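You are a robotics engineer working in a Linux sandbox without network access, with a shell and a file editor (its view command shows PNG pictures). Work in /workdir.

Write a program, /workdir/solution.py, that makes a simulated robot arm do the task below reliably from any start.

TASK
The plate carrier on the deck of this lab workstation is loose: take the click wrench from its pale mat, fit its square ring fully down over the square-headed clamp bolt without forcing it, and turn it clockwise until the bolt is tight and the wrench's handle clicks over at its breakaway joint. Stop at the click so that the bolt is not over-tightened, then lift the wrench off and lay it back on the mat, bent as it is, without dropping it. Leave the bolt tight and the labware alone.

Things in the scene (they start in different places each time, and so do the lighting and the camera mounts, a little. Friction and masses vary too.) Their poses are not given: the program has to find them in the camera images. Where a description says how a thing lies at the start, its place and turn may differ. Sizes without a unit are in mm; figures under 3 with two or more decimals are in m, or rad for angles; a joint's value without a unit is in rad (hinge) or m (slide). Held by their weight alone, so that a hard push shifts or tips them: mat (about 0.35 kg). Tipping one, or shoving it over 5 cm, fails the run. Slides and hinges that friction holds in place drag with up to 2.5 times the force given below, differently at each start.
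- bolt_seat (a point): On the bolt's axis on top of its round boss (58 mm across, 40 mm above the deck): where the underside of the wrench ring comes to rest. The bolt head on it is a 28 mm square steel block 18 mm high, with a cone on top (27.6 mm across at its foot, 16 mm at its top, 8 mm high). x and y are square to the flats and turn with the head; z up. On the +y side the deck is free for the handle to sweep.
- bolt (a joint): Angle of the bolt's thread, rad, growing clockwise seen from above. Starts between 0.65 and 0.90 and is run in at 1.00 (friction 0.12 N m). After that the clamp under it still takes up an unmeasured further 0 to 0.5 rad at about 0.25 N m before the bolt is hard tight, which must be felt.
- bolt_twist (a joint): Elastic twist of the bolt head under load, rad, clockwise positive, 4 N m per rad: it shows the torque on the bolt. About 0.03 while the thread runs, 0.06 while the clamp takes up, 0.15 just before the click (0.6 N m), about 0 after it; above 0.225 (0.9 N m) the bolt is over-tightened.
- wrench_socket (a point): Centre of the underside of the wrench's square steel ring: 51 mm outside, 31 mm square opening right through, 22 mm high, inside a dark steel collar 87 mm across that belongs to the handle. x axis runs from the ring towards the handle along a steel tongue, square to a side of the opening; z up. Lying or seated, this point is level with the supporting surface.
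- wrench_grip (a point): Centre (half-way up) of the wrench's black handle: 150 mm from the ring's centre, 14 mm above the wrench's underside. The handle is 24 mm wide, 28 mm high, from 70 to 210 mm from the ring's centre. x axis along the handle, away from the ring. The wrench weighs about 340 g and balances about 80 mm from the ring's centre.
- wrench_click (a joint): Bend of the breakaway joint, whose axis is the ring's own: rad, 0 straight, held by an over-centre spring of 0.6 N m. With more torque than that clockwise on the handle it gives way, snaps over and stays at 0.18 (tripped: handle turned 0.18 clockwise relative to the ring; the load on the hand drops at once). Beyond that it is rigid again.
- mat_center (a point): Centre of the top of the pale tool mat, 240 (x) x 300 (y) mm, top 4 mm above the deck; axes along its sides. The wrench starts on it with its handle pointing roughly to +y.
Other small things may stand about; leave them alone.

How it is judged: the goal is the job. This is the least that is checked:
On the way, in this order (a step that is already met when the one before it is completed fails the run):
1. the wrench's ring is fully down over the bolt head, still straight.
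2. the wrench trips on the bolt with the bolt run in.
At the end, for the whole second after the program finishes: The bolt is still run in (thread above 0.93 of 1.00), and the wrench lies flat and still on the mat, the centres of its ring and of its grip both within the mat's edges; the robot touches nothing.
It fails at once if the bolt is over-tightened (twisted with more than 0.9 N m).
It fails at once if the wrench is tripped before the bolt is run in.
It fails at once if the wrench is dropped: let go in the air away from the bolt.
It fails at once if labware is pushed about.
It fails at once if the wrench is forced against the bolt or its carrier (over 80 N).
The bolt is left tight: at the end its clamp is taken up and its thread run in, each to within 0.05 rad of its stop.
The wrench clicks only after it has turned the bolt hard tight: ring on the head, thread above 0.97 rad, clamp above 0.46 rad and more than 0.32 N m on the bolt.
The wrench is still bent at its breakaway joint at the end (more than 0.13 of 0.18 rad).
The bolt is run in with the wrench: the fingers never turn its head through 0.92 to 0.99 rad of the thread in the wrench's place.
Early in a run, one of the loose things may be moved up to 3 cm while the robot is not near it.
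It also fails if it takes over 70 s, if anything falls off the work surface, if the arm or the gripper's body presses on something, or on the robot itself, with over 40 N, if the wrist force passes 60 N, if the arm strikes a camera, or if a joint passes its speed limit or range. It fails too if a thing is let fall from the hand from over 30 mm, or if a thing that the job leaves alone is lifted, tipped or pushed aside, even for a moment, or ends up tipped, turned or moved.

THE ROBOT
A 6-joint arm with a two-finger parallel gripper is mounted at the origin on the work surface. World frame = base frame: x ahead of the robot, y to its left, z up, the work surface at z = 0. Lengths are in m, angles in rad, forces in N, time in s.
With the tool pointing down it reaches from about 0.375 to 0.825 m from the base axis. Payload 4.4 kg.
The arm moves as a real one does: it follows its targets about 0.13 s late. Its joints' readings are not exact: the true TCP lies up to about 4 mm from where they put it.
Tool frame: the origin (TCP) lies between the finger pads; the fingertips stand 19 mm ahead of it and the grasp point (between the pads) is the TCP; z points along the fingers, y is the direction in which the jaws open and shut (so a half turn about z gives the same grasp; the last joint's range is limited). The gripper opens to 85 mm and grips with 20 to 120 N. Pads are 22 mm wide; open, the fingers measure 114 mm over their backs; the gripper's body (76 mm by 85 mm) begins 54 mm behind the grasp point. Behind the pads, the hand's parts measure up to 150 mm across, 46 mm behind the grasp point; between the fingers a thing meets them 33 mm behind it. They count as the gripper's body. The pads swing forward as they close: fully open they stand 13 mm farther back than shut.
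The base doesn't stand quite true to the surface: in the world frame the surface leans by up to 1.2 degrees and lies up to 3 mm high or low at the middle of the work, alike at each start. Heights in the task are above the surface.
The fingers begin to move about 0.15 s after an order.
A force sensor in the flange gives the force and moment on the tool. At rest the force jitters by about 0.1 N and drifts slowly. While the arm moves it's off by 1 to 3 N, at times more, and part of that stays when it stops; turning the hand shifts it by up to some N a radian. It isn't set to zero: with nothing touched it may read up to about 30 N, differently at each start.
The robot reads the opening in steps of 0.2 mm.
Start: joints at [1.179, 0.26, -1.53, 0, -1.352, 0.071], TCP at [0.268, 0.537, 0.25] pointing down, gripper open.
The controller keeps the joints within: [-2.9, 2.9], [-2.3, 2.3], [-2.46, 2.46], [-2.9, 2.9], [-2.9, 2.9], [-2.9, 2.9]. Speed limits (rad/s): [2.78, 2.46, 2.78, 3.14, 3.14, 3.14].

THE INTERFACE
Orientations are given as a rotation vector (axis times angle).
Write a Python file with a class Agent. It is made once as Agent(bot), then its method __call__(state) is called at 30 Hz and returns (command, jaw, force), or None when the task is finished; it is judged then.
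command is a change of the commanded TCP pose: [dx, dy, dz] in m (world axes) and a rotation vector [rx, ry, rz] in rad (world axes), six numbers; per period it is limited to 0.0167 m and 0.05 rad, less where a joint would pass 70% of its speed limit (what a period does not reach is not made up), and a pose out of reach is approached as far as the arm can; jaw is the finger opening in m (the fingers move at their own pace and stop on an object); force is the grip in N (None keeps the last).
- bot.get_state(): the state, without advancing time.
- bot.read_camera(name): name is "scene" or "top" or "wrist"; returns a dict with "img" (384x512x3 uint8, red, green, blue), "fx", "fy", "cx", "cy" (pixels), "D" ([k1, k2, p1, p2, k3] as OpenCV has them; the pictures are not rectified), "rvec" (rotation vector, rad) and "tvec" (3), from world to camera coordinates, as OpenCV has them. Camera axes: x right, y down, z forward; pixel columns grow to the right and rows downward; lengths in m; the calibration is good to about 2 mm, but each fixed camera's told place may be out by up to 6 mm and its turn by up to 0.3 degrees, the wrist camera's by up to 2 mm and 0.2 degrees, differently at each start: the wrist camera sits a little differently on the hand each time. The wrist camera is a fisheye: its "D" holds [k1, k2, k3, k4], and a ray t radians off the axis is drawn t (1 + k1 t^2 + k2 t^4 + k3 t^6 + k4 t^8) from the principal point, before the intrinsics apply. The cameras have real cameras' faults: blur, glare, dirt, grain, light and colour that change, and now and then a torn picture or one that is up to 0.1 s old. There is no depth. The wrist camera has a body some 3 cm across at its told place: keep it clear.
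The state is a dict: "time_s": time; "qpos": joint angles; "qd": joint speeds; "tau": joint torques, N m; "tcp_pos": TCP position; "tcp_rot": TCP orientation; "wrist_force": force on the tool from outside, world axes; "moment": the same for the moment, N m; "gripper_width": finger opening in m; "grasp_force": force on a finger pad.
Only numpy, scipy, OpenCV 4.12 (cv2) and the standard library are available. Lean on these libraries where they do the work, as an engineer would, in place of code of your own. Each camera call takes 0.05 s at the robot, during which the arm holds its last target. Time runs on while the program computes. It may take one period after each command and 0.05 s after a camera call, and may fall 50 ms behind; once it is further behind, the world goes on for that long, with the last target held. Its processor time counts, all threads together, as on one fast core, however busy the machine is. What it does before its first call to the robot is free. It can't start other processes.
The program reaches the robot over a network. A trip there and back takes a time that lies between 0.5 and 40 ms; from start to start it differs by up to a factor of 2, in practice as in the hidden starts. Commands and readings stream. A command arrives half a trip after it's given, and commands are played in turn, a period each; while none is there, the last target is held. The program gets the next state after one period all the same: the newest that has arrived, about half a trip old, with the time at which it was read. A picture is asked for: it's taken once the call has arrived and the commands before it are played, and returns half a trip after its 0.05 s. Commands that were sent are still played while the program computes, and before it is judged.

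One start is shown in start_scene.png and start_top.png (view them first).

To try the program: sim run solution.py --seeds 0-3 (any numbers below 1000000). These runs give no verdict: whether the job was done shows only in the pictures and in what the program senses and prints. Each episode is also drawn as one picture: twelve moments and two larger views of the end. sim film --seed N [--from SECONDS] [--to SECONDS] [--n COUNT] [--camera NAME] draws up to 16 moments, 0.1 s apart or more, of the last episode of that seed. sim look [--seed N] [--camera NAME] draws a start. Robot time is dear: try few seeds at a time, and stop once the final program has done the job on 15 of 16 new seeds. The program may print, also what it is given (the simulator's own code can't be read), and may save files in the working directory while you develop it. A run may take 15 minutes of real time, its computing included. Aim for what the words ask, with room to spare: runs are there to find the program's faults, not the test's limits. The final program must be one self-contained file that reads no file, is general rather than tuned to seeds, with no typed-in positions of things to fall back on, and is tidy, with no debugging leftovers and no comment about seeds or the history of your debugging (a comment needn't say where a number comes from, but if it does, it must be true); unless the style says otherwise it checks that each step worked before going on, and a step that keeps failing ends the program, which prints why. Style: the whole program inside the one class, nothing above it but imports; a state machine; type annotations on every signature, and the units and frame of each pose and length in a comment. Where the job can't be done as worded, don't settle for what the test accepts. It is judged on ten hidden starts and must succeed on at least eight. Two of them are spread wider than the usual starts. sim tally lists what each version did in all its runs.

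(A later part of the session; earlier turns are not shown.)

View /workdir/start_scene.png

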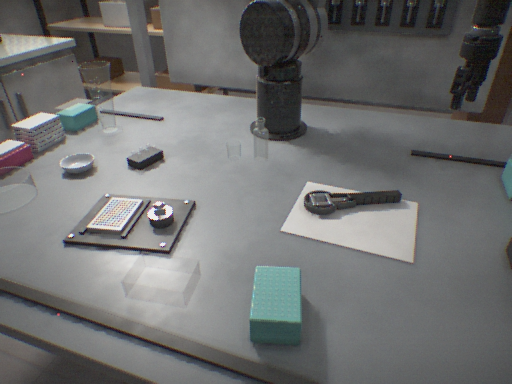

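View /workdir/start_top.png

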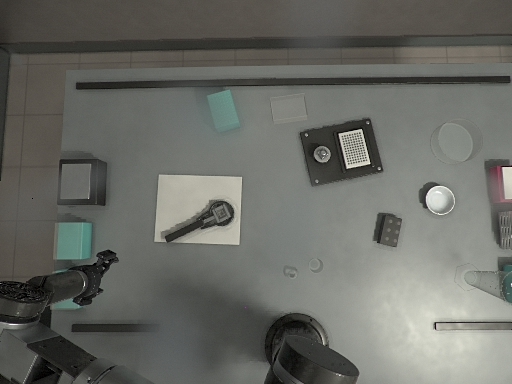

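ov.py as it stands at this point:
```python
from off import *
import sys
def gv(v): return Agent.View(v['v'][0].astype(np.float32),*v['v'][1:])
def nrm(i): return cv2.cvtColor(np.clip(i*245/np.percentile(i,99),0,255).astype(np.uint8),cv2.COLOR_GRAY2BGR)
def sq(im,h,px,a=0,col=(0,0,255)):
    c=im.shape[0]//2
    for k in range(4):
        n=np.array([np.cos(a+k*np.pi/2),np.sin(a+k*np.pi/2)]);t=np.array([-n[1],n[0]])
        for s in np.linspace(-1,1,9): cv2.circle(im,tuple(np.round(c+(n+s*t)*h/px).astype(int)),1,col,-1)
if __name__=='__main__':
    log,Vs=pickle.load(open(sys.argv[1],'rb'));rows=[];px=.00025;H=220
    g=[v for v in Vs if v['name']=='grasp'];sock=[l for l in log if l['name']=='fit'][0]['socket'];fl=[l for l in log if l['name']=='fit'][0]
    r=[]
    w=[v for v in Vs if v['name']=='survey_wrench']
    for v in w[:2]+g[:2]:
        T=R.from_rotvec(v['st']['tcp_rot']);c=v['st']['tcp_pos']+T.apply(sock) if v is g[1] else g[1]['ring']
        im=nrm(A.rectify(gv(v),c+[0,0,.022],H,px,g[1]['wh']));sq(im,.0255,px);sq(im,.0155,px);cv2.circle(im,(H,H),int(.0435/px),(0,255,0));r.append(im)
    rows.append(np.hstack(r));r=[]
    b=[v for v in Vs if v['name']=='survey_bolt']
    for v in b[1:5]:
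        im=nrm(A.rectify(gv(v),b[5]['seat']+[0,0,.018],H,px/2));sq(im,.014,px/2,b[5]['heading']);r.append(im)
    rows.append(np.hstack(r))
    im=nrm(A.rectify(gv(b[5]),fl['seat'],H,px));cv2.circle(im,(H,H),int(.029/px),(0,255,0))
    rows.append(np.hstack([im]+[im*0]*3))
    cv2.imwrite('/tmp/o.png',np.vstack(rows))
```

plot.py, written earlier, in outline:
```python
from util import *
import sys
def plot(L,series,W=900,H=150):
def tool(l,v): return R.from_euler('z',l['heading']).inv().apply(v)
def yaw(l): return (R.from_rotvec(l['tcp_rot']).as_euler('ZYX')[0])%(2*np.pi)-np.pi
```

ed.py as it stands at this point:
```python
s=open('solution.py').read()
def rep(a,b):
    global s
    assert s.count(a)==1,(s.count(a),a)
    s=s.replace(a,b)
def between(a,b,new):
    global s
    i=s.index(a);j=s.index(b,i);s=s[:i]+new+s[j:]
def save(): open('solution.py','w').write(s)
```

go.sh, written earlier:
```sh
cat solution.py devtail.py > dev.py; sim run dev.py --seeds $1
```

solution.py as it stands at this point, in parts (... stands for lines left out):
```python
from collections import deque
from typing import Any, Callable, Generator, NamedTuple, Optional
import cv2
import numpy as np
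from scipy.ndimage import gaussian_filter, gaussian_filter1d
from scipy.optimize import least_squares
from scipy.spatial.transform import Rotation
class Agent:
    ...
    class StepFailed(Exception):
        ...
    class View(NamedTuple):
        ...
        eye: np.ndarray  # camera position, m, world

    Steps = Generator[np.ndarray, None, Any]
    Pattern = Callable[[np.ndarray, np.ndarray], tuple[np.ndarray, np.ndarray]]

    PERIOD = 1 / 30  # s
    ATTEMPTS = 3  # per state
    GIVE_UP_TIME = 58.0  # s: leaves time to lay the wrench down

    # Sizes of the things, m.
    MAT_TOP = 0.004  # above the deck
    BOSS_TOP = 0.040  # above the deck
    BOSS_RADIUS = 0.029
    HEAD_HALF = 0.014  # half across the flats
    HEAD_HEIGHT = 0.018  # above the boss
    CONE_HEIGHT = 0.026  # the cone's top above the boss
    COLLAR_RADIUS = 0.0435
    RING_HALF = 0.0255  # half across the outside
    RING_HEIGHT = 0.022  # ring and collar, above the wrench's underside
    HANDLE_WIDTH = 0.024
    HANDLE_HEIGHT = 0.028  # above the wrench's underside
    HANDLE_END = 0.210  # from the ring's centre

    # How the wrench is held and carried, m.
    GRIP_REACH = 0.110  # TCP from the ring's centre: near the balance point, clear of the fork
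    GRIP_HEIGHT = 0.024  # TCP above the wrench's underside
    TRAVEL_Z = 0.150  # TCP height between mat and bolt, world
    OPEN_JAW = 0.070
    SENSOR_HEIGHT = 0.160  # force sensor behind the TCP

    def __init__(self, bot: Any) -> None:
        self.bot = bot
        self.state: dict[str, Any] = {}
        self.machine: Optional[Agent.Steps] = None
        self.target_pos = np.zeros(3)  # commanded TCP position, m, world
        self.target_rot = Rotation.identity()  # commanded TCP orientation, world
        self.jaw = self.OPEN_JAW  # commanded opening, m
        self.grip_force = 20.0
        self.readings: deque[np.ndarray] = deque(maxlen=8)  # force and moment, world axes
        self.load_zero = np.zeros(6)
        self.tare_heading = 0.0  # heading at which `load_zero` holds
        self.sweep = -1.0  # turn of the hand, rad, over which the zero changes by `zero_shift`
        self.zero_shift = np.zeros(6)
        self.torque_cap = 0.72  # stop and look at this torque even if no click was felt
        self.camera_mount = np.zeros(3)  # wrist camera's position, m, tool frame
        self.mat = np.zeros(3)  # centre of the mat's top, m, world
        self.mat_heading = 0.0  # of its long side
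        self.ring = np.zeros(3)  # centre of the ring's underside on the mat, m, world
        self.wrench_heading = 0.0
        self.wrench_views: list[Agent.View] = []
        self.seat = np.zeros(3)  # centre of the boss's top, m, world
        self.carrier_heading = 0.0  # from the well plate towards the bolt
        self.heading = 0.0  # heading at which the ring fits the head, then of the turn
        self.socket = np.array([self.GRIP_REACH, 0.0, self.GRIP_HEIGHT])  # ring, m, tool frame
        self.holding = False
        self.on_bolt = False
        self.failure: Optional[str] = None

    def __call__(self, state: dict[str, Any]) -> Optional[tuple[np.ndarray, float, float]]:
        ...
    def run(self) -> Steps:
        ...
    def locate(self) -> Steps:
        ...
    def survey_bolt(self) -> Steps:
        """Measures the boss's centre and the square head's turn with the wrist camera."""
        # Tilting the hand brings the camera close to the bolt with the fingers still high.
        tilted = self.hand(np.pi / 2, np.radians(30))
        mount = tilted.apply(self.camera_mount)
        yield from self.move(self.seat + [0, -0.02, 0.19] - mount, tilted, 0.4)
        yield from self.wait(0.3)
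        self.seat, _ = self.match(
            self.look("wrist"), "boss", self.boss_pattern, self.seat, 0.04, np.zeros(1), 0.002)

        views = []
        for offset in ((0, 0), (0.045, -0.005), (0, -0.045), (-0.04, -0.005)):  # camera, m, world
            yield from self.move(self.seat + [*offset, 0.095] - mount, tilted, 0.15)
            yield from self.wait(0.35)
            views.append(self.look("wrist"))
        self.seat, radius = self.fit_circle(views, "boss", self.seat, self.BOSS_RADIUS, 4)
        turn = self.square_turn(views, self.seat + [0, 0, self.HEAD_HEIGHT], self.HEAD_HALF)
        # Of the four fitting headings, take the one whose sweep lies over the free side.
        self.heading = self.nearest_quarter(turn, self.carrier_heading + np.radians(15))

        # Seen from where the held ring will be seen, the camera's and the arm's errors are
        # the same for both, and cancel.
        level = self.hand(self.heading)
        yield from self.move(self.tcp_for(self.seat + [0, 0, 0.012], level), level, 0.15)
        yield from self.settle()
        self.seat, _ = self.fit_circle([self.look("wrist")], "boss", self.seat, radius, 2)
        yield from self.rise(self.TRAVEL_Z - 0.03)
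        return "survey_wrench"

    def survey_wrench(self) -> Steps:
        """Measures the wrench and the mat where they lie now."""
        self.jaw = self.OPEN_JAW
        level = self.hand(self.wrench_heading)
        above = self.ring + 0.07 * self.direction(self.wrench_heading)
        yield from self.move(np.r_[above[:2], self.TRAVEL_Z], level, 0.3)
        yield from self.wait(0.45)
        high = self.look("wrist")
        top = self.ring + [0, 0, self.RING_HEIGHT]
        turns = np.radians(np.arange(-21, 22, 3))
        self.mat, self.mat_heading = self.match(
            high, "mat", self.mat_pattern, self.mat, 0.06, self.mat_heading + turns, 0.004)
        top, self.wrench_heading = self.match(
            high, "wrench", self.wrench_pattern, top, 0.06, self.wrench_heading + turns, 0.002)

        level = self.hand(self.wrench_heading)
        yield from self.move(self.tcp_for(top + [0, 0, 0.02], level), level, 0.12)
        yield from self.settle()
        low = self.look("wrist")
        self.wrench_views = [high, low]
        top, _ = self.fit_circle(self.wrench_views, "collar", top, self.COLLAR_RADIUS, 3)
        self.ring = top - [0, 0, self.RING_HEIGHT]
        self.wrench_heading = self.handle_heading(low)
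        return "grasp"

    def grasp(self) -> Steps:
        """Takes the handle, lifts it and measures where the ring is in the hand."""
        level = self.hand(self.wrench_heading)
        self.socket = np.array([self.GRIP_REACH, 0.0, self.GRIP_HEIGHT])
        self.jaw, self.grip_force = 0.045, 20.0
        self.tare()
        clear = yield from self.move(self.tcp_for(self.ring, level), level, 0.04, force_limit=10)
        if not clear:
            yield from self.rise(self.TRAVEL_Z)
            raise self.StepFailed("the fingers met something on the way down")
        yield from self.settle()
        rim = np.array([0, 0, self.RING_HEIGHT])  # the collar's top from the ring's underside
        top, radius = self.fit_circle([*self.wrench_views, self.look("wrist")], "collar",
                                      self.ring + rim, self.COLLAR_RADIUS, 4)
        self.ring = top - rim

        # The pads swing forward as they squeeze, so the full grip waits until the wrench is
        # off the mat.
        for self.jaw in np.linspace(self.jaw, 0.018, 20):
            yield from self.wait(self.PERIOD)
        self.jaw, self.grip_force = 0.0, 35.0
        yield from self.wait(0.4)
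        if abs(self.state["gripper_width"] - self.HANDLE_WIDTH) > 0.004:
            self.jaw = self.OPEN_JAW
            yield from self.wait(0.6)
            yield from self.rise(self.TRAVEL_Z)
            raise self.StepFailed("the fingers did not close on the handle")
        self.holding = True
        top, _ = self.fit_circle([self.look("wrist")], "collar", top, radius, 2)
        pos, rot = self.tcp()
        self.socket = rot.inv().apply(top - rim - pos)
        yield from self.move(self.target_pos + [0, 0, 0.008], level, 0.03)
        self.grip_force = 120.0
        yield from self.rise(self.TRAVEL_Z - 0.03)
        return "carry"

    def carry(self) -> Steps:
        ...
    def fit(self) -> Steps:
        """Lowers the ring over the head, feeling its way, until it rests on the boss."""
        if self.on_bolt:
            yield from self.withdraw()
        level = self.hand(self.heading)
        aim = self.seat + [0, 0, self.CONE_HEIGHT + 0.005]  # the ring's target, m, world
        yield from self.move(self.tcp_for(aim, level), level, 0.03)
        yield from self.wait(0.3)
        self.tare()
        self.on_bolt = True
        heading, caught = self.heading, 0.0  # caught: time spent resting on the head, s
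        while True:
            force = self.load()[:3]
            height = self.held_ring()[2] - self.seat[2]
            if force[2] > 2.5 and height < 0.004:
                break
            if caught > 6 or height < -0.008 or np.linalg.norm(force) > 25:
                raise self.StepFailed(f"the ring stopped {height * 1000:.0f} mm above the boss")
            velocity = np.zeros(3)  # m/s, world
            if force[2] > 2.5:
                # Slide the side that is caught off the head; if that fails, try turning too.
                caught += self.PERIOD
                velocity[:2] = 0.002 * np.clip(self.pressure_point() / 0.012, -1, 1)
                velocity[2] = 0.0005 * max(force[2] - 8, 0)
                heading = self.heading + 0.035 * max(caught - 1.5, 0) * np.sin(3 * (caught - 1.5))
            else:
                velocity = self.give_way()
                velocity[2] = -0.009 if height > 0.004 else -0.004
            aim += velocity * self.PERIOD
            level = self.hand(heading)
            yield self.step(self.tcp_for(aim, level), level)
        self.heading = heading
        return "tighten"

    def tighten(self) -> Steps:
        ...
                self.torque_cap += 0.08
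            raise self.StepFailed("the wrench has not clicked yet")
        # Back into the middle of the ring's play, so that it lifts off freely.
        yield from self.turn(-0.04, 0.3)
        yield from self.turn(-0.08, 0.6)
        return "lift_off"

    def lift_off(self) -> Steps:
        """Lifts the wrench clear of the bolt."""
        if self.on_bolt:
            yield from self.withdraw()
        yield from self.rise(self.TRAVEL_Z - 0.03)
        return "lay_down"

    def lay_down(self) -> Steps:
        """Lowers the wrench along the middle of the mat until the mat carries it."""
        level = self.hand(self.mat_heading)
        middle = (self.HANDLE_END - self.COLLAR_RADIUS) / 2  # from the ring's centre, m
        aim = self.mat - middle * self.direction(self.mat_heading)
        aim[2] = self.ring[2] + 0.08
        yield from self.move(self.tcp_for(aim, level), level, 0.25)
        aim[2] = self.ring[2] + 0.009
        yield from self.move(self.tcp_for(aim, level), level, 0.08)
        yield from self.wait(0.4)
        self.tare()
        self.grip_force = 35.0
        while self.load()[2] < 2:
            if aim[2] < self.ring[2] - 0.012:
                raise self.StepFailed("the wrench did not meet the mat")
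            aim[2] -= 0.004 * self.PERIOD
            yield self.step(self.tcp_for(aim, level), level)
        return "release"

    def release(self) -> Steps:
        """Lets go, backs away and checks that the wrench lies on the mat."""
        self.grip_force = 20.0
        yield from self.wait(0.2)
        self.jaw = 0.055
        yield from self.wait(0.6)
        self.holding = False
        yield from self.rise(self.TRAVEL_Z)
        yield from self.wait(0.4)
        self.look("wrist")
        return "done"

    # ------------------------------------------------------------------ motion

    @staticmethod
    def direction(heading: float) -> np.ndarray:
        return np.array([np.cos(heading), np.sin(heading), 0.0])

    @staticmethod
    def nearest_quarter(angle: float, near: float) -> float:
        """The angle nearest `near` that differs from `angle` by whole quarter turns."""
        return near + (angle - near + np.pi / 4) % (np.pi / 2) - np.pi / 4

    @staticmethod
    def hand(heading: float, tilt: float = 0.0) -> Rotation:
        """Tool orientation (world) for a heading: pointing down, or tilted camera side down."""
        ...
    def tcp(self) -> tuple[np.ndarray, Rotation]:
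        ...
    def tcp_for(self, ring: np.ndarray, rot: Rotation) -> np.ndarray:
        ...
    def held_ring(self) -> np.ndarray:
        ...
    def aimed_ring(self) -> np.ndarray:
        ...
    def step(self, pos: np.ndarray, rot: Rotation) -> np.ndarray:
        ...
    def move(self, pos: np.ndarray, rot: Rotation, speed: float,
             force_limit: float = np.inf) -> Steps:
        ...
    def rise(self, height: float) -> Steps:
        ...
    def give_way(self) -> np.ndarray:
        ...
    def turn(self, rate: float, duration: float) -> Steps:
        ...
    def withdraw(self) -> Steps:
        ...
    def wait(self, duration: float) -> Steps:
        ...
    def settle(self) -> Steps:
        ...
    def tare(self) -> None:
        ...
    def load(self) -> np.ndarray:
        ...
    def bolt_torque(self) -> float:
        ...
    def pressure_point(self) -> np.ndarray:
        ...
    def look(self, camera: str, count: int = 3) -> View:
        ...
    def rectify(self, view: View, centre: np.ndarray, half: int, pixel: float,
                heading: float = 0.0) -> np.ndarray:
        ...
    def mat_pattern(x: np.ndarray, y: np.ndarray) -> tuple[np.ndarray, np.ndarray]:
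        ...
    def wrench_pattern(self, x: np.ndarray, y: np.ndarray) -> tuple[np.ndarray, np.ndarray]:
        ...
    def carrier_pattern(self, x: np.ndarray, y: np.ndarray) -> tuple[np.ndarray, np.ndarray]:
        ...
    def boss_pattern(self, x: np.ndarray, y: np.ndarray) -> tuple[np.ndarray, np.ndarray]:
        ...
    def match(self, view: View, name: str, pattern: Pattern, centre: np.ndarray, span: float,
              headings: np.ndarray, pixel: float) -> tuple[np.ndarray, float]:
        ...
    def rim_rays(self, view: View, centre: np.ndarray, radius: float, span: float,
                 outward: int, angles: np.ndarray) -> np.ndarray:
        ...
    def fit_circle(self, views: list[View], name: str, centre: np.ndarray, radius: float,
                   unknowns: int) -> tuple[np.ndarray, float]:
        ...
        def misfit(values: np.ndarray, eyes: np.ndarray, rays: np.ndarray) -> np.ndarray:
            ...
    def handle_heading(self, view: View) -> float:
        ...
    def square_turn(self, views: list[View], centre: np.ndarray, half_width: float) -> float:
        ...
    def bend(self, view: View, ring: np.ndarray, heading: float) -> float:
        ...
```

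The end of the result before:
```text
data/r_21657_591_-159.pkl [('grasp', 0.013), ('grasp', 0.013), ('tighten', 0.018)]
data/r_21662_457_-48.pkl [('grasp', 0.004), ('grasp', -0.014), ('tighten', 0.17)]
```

```bash
cd /workdir; cat > summ.py <<'E'
from ov import *
from plot import tool,yaw
np.set_printoptions(suppress=True,precision=1,linewidth=200)
for f in sys.argv[1:]:
    log,Vs=pickle.load(open(f,'rb'));F=[l for l in log if l['name']=='fit'];T=[l for l in log if l['name']=='tighten']
    if not T: print(f,'no tighten');continue
    tq=np.array([l['tq'] for l in T]);k=tq.argmax();off=lambda l:tool(l,l['ring']-l['seat'])*1000
    mx=lambda n:max(np.linalg.norm(l['load'][:3]) for l in log if l['name'] in n)
    c=[l for l in F if l['load'][2]>1.2 and off(l)[2]<5]
    v=[v for v in Vs if v['name']=='tighten'][-1];Tt=R.from_rotvec(v['st']['tcp_rot']);b=A.bend(gv(v),v['st']['tcp_pos']+Tt.apply(v['socket']),v['heading'])
    lo=[l for l in log if l['name']=='lift_off'];free=[l['tq'] for l in lo if off(l)[2]>24 and off(l)[2]<30] or [np.nan]
    caught=sum(l['load'][2]>2.5 and off(l)[2]>4 for l in F)/30
    print(f[5:-4].ljust(17),f"T{log[-1]['time_s']:.0f} ch{np.degrees(v['ch']):.0f} h{np.degrees(T[0]['heading']):.0f}>{np.degrees(T[k]['heading']):.0f} caught{caught:.1f} z0 {off(c[0])[2]:.1f} off",np.mean([off(l) for l in T[max(k-30,0):k]],0),f"peak{tq[k]:.2f} after{tq[k+8]:.2f} max after {tq[k+8:].max():.2f} min{min(tq.min(),min(l['tq'] for l in lo[:30])):.2f} free{np.mean(free):.2f} bend{b:.2f} F: grasp{mx(['grasp']):.0f} fit{max(np.linalg.norm(l['load'][:3]) for l in F[45:]):.0f} turn{mx(['tighten']):.0f} lift{max(np.linalg.norm(l['load'][:3]) for l in lo[:50]):.0f} lay{mx(['release']):.0f} q6 {max(l['qpos'][5] for l in log):.2f} sock",T[0]['socket']*1000)
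E
mkdir -p old; mv data/r_* old; sh go.sh 0; sh go.sh 2-4; python3 summ.py data/r_*; python3 plot.py $(ls data/r_*|head -2); cp /tmp/p.png /tmp/p1.png;  python3 plot.py $(ls data/r_*|tail -2)
```

View /tmp/p1.png

View /tmp/p.png

```text
seed 0: ran (48.02 s, 0.54 s of it while the program computed)
  peaks (forces smoothed over 0.04 s; joint_speed as a share of its limit): {'wrist_N': 18.59, 'joint_speed': 0.48}
  printed:
    [0.0]locate [0.1]survey_bolt [11.8]survey_wrench [15.6]grasp [20.2]carry [24.4]fit [30.3]tighten [36.0]lift_off [38.2]lay_down [44.4]release Bolt tight, wrench back on its mat.
    data/r_21796_592_-159.pkl
seed 0 drawn, picture: /workdir/pics/film_11_0.png
1 run
seed 2: ran (48.79 s, 0.55 s of it while the program computed)
  peaks (forces smoothed over 0.04 s; joint_speed as a share of its limit): {'wrist_N': 14.95, 'joint_speed': 0.38}
  printed:
    [0.0]locate [0.1]survey_bolt [11.3]survey_wrench [14.9]grasp [19.5]carry [23.9]fit [29.4]tighten [36.9]lift_off [39.1]lay_down [45.2]release Bolt tight, wrench back on its mat.
    data/r_21835_555_-91.pkl
seed 3: ran (51.04 s, 0.55 s of it while the program computed)
  peaks (forces smoothed over 0.04 s; joint_speed as a share of its limit): {'wrist_N': 21.75, 'joint_speed': 0.37}
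  printed:
    [0.0]locate [0.1]survey_bolt [11.9]survey_wrench [16.6]grasp [21.2]carry [25.9]fit [31.4]tighten [38.8]lift_off [41.0]lay_down [47.4]release Bolt tight, wrench back on its mat.
    data/r_21836_600_-68.pkl
seed 4: ran (48.38 s, 0.55 s of it while the program computed)
  peaks (forces smoothed over 0.04 s; joint_speed as a share of its limit): {'wrist_N': 20.21, 'joint_speed': 0.38}
  printed:
    [0.0]locate [0.1]survey_bolt [11.2]survey_wrench [15.1]grasp [19.7]carry [24.1]fit [29.6]tighten [36.1]lift_off [38.3]lay_down [44.8]release Bolt tight, wrench back on its mat.
    data/r_21835_587_-164.pkl
seed 2 drawn, picture: /workdir/pics/film_14_2.png
seed 3 drawn, picture: /workdir/pics/film_14_3.png
seed 4 drawn, picture: /workdir/pics/film_14_4.png
3 run
r_21796_592_-159  T47 ch80 h83>48 caught0.0 z0 -1.9 off [ 0.6  0.1 -1. ] peak0.52 after0.03 max after 0.10 min-0.10 free-0.07 bend0.19 F: grasp19 fit3 turn16 lift13 lay22 q6 2.25 sock [110.2   0.4  26.1]
r_21835_555_-91   T47 ch80 h104>50 caught0.0 z0 -0.5 off [1.9 0.1 0. ] peak0.66 after0.10 max after 0.10 min-0.02 free0.01 bend0.19 F: grasp15 fit2 turn16 lift9 lay18 q6 2.33 sock [110.2  -0.1  24.3]
r_21835_587_-164  T47 ch80 h94>51 caught0.0 z0 -0.9 off [0.6 0.8 0. ] peak0.57 after0.03 max after 0.03 min-0.07 free-0.05 bend0.19 F: grasp14 fit2 turn20 lift8 lay17 q6 2.21 sock [109.9  -0.1  26. ]
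r_21836_600_-68   T50 ch90 h116>62 caught0.0 z0 -0.7 off [ 0.6  0.9 -0.1] peak0.58 after0.03 max after 0.09 min-0.08 free-0.05 bend0.18 F: grasp18 fit2 turn19 lift17 lay25 q6 2.36 sock [110.2   0.2  25.2]
```

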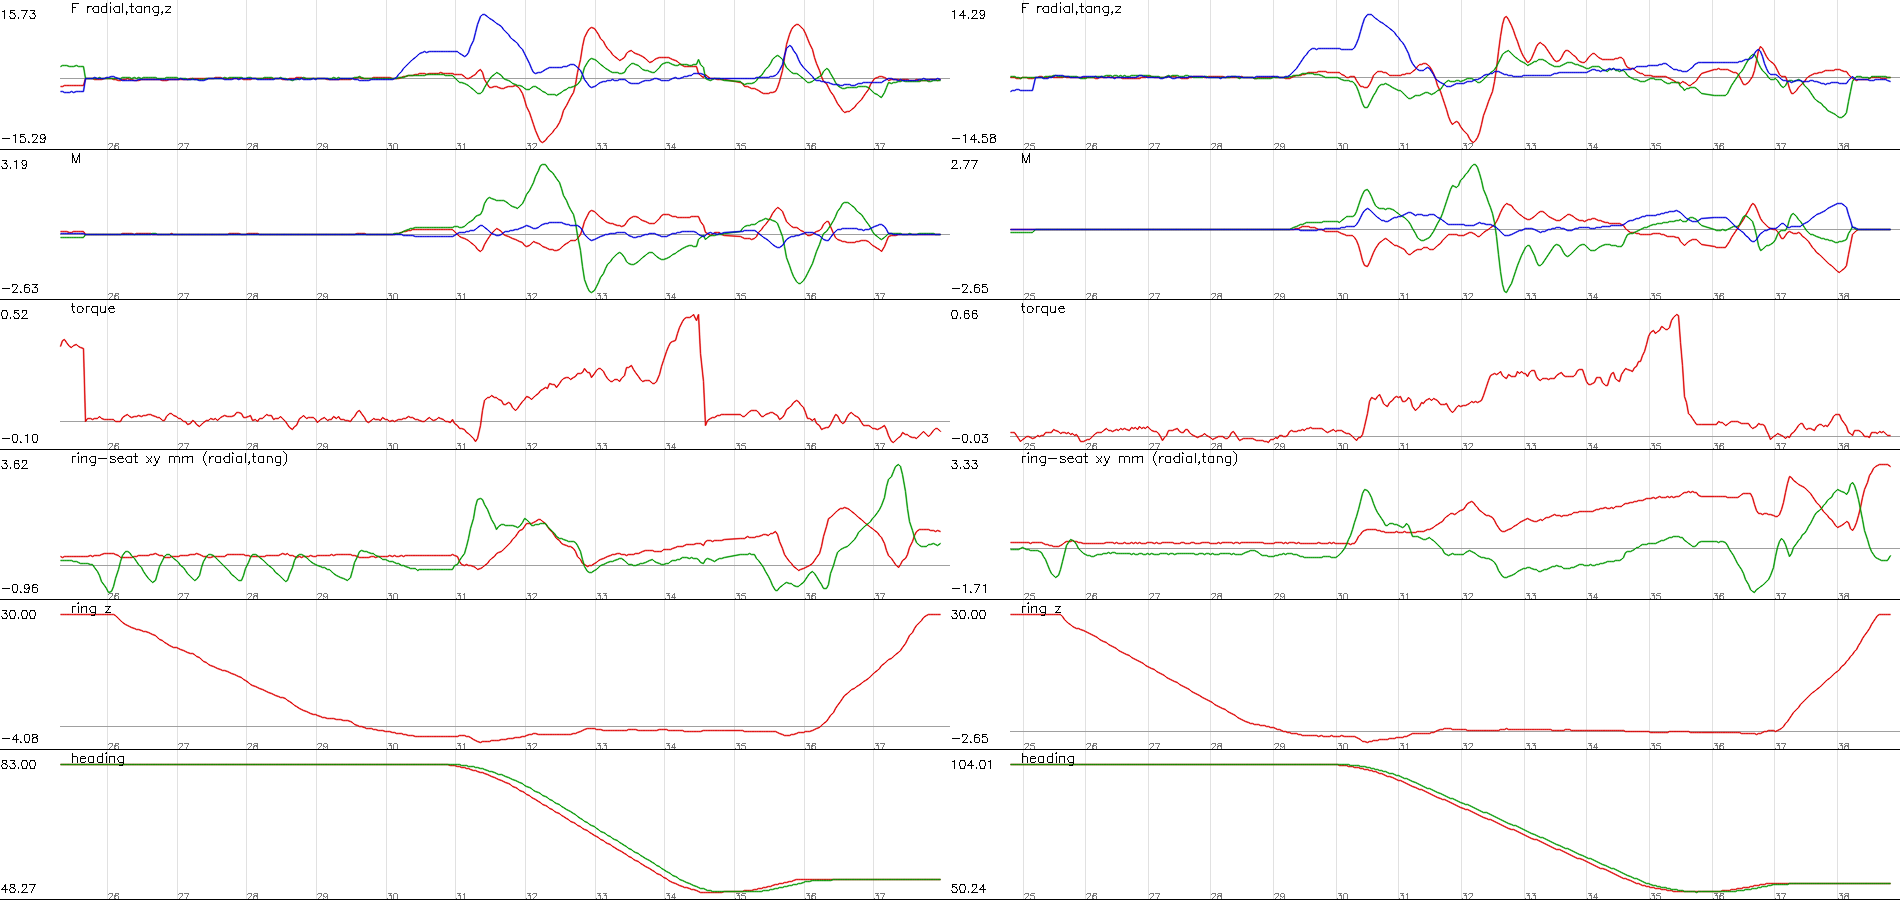

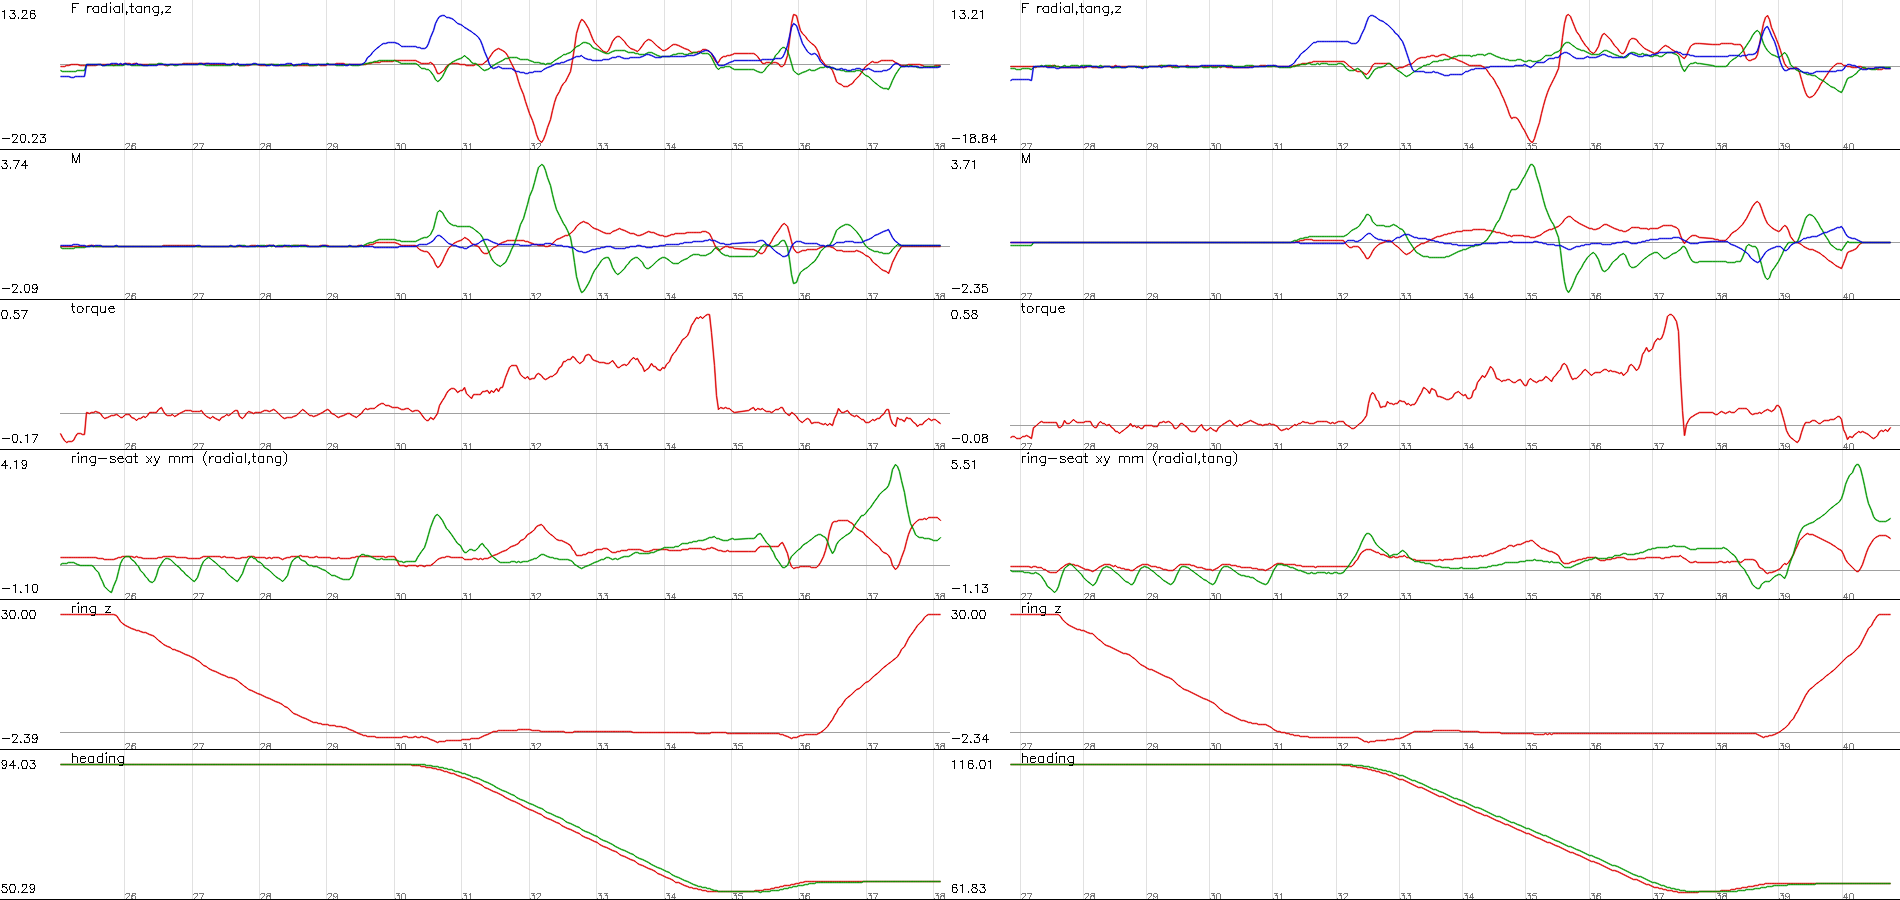

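```bash
cd /workdir; python3 - <<'E'
from ed import *
between('''        heading, caught = self.heading''','''    def lift_off''','''        self.search_reach += 0.15
        heading, caught = self.heading, 0.0  # caught: time spent resting on the head, s
        while True:
            force = self.load()[:3]
            height = self.held_ring()[2] - self.seat[2]
            if force[2] > 2.5 and height < 0.004:
                break
            phase = max(caught - 1.5, 0.0) * 0.2 / self.search_reach  # of the turning search
            if phase > 2 * np.pi or height < -0.008 or np.linalg.norm(force) > 25:
                raise self.StepFailed(f"the ring stopped {height * 1000:.0f} mm above the boss")
            if force[2] > 2.5:
                # Slide the side that is caught off the head; if that fails, try turning too.
                caught += self.PERIOD
                slide = 0.002 * np.clip(self.pressure_point() / 0.012, -1, 1)
                velocity = np.r_[slide, 0.0005 * (force[2] - 7)]  # m/s, world
                heading = self.heading + self.search_reach * np.sin(phase)
            else:
                velocity = self.give_way() - [0, 0, 0.009 if height > 0.004 else 0.004]
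            aim += velocity * self.PERIOD
            level = self.hand(heading)
            yield self.step(self.tcp_for(aim, level), level)
        self.heading = heading
        return "tighten"

    def tighten(self) -> Steps:
        """Turns clockwise until the load drops at the click, and checks that it has clicked."""
        yield from self.turn(0.0, 0.4)
        recent: deque[float] = deque(maxlen=15)  # torques of the last half second
        rate = 0.0  # rad/s, clockwise
        while True:
            torque = self.bolt_torque()
            recent.append(torque)
            if max(recent) - torque > 0.25 or torque > self.torque_cap:
                break
            if self.tare_heading - self.heading > 1.6 or self.state["qpos"][5] > 2.85:
                raise self.StepFailed("the turn ran out of room without a click")
            if np.linalg.norm(self.load()[:3]) > 40:
                raise self.StepFailed("the ring binds on the head")
            wanted = np.interp(torque, [0.35, 0.5, 0.65], [0.2, 0.1, 0.06])
            rate = min(rate + 0.15 * self.PERIOD, wanted)
            yield from self.turn(rate, self.PERIOD)
        yield from self.turn(0.0, 0.3)

        # Either sign of the click is enough: turning on after it would over-tighten the bolt.
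        felt = max(recent) - self.bolt_torque() > 0.4
        seen = self.bend(self.look("wrist"), self.held_ring(), self.heading) > self.TRIPPED
        if not (felt or seen):
            if torque > self.torque_cap:
                self.torque_cap += 0.06
            raise self.StepFailed("the wrench has not clicked")
        # Back into the middle of the ring's play, so that it lifts off freely.
        yield from self.turn(-0.04, 0.3)
        yield from self.turn(-0.08, 0.6)
        return "lift_off"

''')
rep('''        self.holding = False
        self.on_bolt = False
''','''        self.search_reach = 0.0  # turn to each side, rad, in feeling for the flats; grows per try
        self.holding = False
        self.on_bolt = False
''')
rep('''    GIVE_UP_TIME = 58.0  # s: leaves time to lay the wrench down
''','''    GIVE_UP_TIME = 55.0  # s: leaves time to lay the wrench down
    TRIPPED = 0.09  # rad: half the breakaway joint's travel
''')
rep('''self.seat, radius, 2)
        yield from self.rise(self.TRAVEL_Z - 0.03)
''','''self.seat, radius, 2)
''')
rep('''        self.jaw = self.OPEN_JAW
        level = self.hand(self.wrench_heading)
''','''        self.jaw, self.holding = self.OPEN_JAW, False
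        if self.state["gripper_width"] < self.OPEN_JAW - 0.005:
            yield from self.wait(0.6)
        yield from self.rise(self.CLEAR_Z)
        level = self.hand(self.wrench_heading)
''')
rep('''        if not clear:
            yield from self.rise(self.TRAVEL_Z)
''','''        if not clear:
''')
rep('''            self.jaw = self.OPEN_JAW
            yield from self.wait(0.6)
            yield from self.rise(self.TRAVEL_Z)
''','')
import ed
ed.s=ed.s.replace("self.TRAVEL_Z - 0.03","self.CLEAR_Z").replace("self.TRAVEL_Z","self.SURVEY_Z")
rep('''    TRAVEL_Z = 0.150  # TCP height between mat and bolt, world
''','''    CLEAR_Z = 0.120  # TCP height for leaving the mat or the bolt, world
    SURVEY_Z = 0.150  # TCP height from which the whole mat is in view, world
''')
rep('"""Takes the handle, lifts it and measures where the ring is in the hand."""','"""Takes the handle, measures where the ring is in the hand and lifts the wrench."""')
between('''    def lay_down''','''    # ------------------------------------------------------------------ motion''','''    def lay_down(self) -> Steps:
        """Lowers the wrench along the middle of the mat until the mat carries it."""
        self.wrench_heading = self.mat_heading
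        level = self.hand(self.wrench_heading)
        middle = (self.HANDLE_END - self.COLLAR_RADIUS) / 2  # from the ring's centre, m
        self.ring[:2] = (self.mat - middle * self.direction(self.wrench_heading))[:2]
        yield from self.move(self.tcp_for(self.ring + [0, 0, 0.08], level), level, 0.25)
        aim = self.ring + [0, 0, 0.009]  # the ring's target, m, world
        yield from self.move(self.tcp_for(aim, level), level, 0.08)
        self.grip_force = 35.0  # a light grip lets the wrench settle flat as it lands
        yield from self.wait(0.4)
        self.tare()
        while self.load()[2] < 2:
            if aim[2] < self.ring[2] - 0.012:
                raise self.StepFailed("the wrench did not meet the mat")
            aim[2] -= 0.004 * self.PERIOD
            yield self.step(self.tcp_for(aim, level), level)
        return "release"

    def release(self) -> Steps:
        """Lets go, backs away and checks that the wrench lies on the mat, bent."""
        self.jaw, self.grip_force, self.holding = 0.055, 20.0, False
        yield from self.wait(0.7)
        if self.state["gripper_width"] < 0.04:
            raise self.StepFailed("the fingers did not open")
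        yield from self.rise(self.CLEAR_Z)
        yield from self.wait(0.5)
        view = self.look("wrist")
        rim = np.array([0, 0, self.RING_HEIGHT])  # the collar's top from the ring's underside
        top, heading = self.match(view, "wrench", self.wrench_pattern, self.ring + rim, 0.04,
                                  self.wrench_heading + np.radians(np.arange(-8, 9, 2)), 0.002)
        points = [top, top + self.GRIP_CENTRE * self.direction(heading)] - self.mat
        on_mat = Rotation.from_euler("z", -self.mat_heading).apply(points)[:, :2]  # m, mat frame
        if np.any(abs(on_mat) > self.MAT_HALF):
            raise self.StepFailed("the wrench does not lie within the mat")
        if not self.failure and self.bend(view, top - rim, heading) < self.TRIPPED:
            raise self.StepFailed("the wrench does not look bent")
        return "done"

''')
rep('''    BOSS_TOP =''','''    MAT_HALF = (0.150, 0.120)  # half its long and its short side
    BOSS_TOP =''')
rep('''    HANDLE_END =''','''    GRIP_CENTRE = 0.150  # the handle's middle, from the ring's centre
    HANDLE_END =''')
rep('''    @staticmethod
    def mat_pattern(x: np.ndarray, y: np.ndarray) -> tuple[np.ndarray, np.ndarray]:
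        outside = np.maximum(abs(x) - 0.150, abs(y) - 0.120)''','''    def mat_pattern(self, x: np.ndarray, y: np.ndarray) -> tuple[np.ndarray, np.ndarray]:
        outside = np.maximum(abs(x) - self.MAT_HALF[0], abs(y) - self.MAT_HALF[1])''')
save()
E
mv data/r_* old
inj(){ cat solution.py devtail.py > inj.py; cat >> inj.py <<E
_B2=Agent
class Agent(_B2):
    def carry(s):
        s.seat=s.seat+$2*s.direction(s.heading)+$3*s.direction(s.heading+np.pi/2); s.heading+=np.radians($4); print('INJECTED',$2,$3,$4)
        return (yield from super().carry())
E
sim run inj.py --seeds $1; }
inj 5 -0.003 0.002 0; inj 6 0.002 -0.002 10;  python3 summ.py data/r_*; python3 plot.py data/r_*
```

View /tmp/p.png

```text
seed 5: ran (49.05 s, 0.68 s of it while the program computed)
  peaks (forces smoothed over 0.04 s; joint_speed as a share of its limit): {'wrist_N': 25.48, 'joint_speed': 0.55}
  printed:
    [0.0]locate [0.1]survey_bolt [10.7]survey_wrench [14.8]grasp [19.3]carry INJECTED -0.003 0.002 0
    [23.0]fit [32.3]tighten [37.6]lift_off [39.8]lay_down [45.5]release Bolt tight, wrench back on its mat.
    data/r_21941_538_-2.pkl
seed 5 drawn, picture: /workdir/pics/film_15_5.png
1 run
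seed 6: ran (56.07 s, 0.66 s of it while the program computed)
  peaks (forces smoothed over 0.04 s; joint_speed as a share of its limit): {'wrist_N': 20.37, 'joint_speed': 0.38}
  printed:
    [0.0]locate [0.1]survey_bolt [11.3]survey_wrench survey_wrench: the mat is not to be seen (match 0.40)
    [13.2]survey_wrench survey_wrench: the mat is not to be seen (match 0.40)
    [14.2]survey_wrench [17.1]grasp [21.7]carry INJECTED 0.002 -0.002 10
    [25.6]fit [37.4]tighten [44.7]lift_off [47.0]lay_down [52.6]release Bolt tight, wrench back on its mat.
    data/r_21995_516_-14.pkl
seed 6 drawn, picture: /workdir/pics/film_16_6.png
1 run
r_21941_538_-2    T47 ch85 h85>55 caught3.8 z0 1.7 off [ 5.5 -0.2  2.3] peak0.58 after0.05 max after 0.05 min-0.11 free-0.07 bend0.19 F: grasp17 fit19 turn28 lift8 lay23 q6 2.41 sock [110.4   0.2  26.6]
r_21995_516_-14   T54 ch85 h111>57 caught5.2 z0 4.8 off [-2.1  0.8 -1.3] peak0.57 after-0.04 max after 0.08 min-0.15 free-0.06 bend0.19 F: grasp21 fit17 turn19 lift10 lay22 q6 2.37 sock [110.6   0.5  26.9]
```

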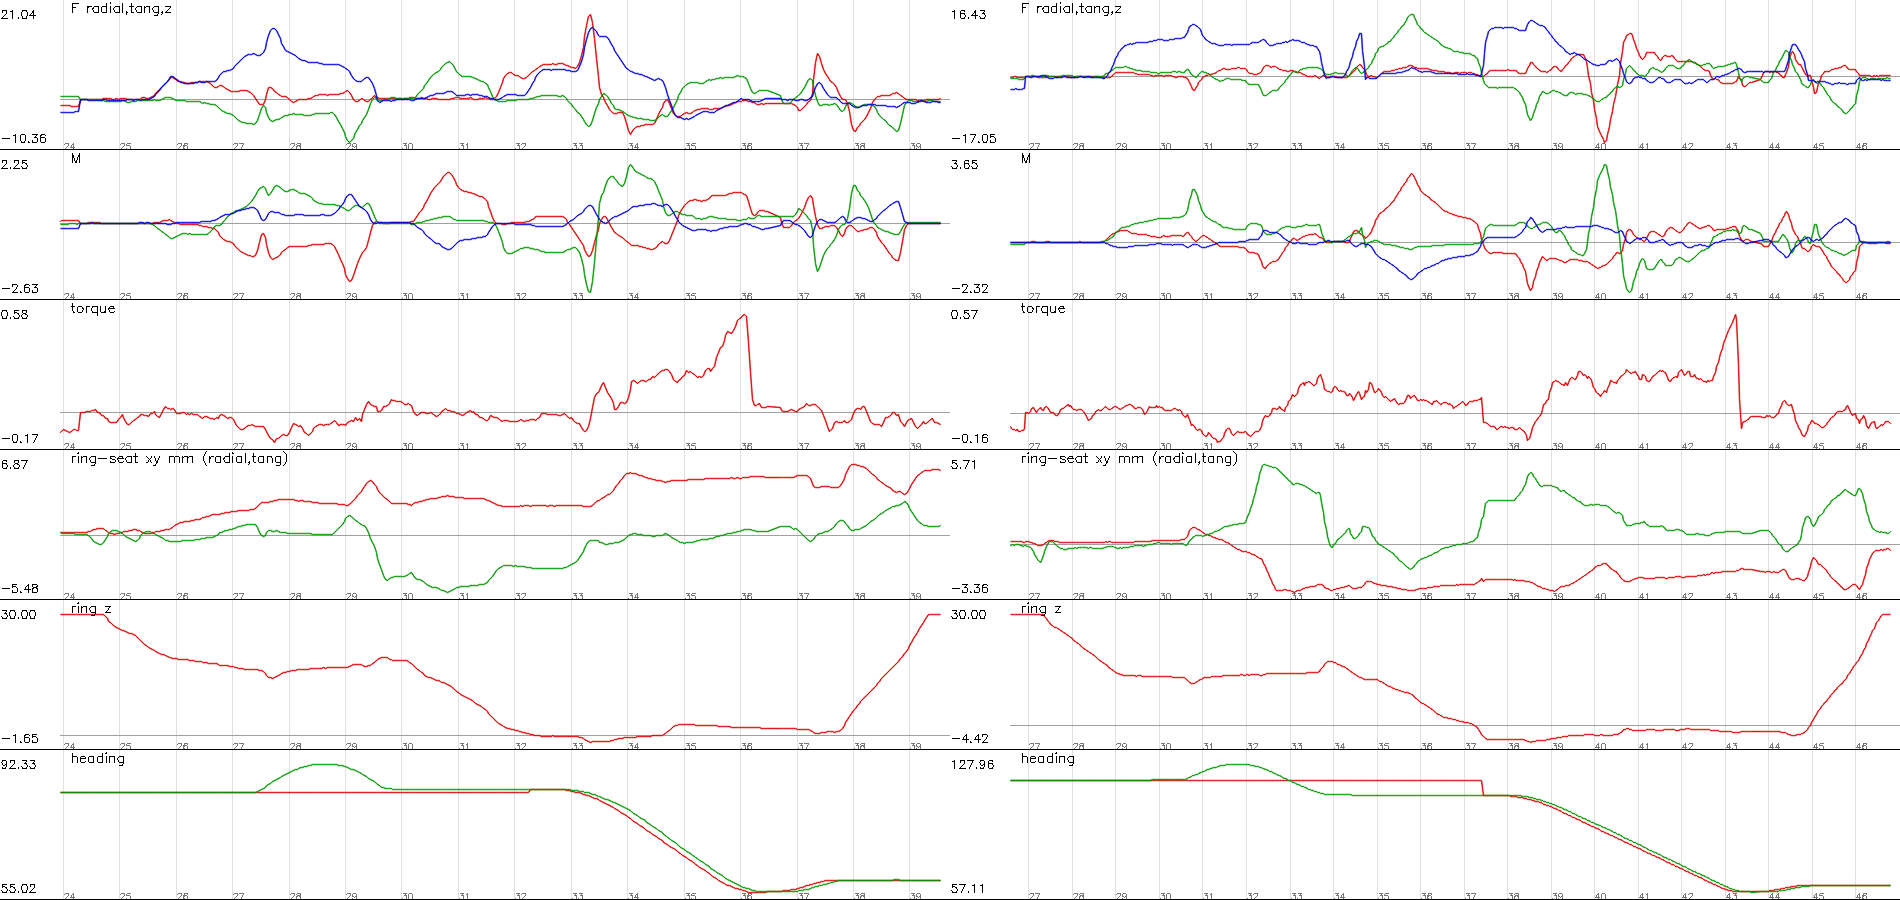

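```bash
cd /workdir; for s in $(seq 100 139); do sim look --seed $s --camera top >/dev/null; done; cat > sc.py <<'E'
from ov import *
import solution
sc=[];mm=cv2.minMaxLoc
def spy(x): r=mm(x);sc.append(r[1]);return r
solution.cv2.minMaxLoc=spy
def M(*a):
    sc.clear()
    try:r=A.match(*a)
    except Exception: r=(a[3]*0,0)
    return r[0],r[1],max(sc)
if __name__=='__main__':
  ims=[]
  for f in sorted(glob.glob('old/r_*')+glob.glob('data/r_*')):
    log,Vs=pickle.load(open(f,'rb'));v=[v for v in Vs if v['name']=='survey_wrench'][0];b=[v for v in Vs if v['name']=='survey_bolt'];turns=np.radians(np.arange(-21,22,3))
    m=M(gv(v),'m',A.mat_pattern,v['mat'],.06,v['mh']+turns,.004);w=M(gv(v),'m',A.wrench_pattern,v['ring']+[0,0,.022],.06,v['wh']+turns,.002);bo=M(gv(b[0]),'b',A.boss_pattern,b[0]['seat'],.04,[0],.002)
    print(f,'mat',(m[0]-v['mat'])[:2]*1000,round(np.degrees(m[1]-v['mh'])),round(m[2],2),'wr',(w[0]-v['ring'])[:2]*1000,round(w[2],2),'boss',(bo[0]-b[0]['seat'])[:2]*1000,(bo[0]-b[-1]['seat'])[:2]*1000,round(bo[2],2))
    ims.append(nrm(A.rectify(gv(v),v['mat'],150,.0015,v['mh'])))
  ims=ims[-8:];cv2.imwrite('/tmp/o.png',np.vstack([np.hstack(ims[:4]),np.hstack(ims[4:])]))
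E
python3 sc.py
```

View /tmp/o.png

```text
data/r_21941_538_-2.pkl mat [ -4. -16.] -3 0.52 wr [ 0. -2.] 0.88 boss [ 0. -8.] [-0.3 -1.1] 0.82
data/r_21995_516_-14.pkl mat [-480. -270.] -80 0.4 wr [-6. -2.] 0.85 boss [-4. -2.] [ 2.  -1.3] 0.83
old/r_21483_591_-159.pkl mat [-8. -4.] 0 0.58 wr [-10.  -2.] 0.89 boss [ -4. -10.] [ 0.1 -2. ] 0.82
old/r_21657_591_-159.pkl mat [-8. -4.] 0 0.58 wr [-10.  -2.] 0.89 boss [ -4. -10.] [ 0.1 -1.9] 0.82
old/r_21662_457_-48.pkl mat [  8. -12.] -3 0.45 wr [  4. -10.] 0.86 boss [  2. -14.] [-0.4 -1.6] 0.94
old/r_21796_592_-159.pkl mat [-8. -4.] 0 0.58 wr [-10.  -2.] 0.89 boss [ -4. -10.] [ 0.1 -1.9] 0.82
old/r_21835_555_-91.pkl mat [-8. -4.] 0 0.45 wr [-12.   0.] 0.88 boss [-10.  -8.] [-0.3 -3.4] 0.7
old/r_21835_587_-164.pkl mat [ 4. -8.] 3 0.47 wr [6. 0.] 0.86 boss [ 8. -8.] [ 0.9 -1.4] 0.84
old/r_21836_600_-68.pkl mat [ 0. -4.] -3 0.5 wr [-2.  2.] 0.89 boss [-6. -4.] [-0.1 -2.7] 0.78
```

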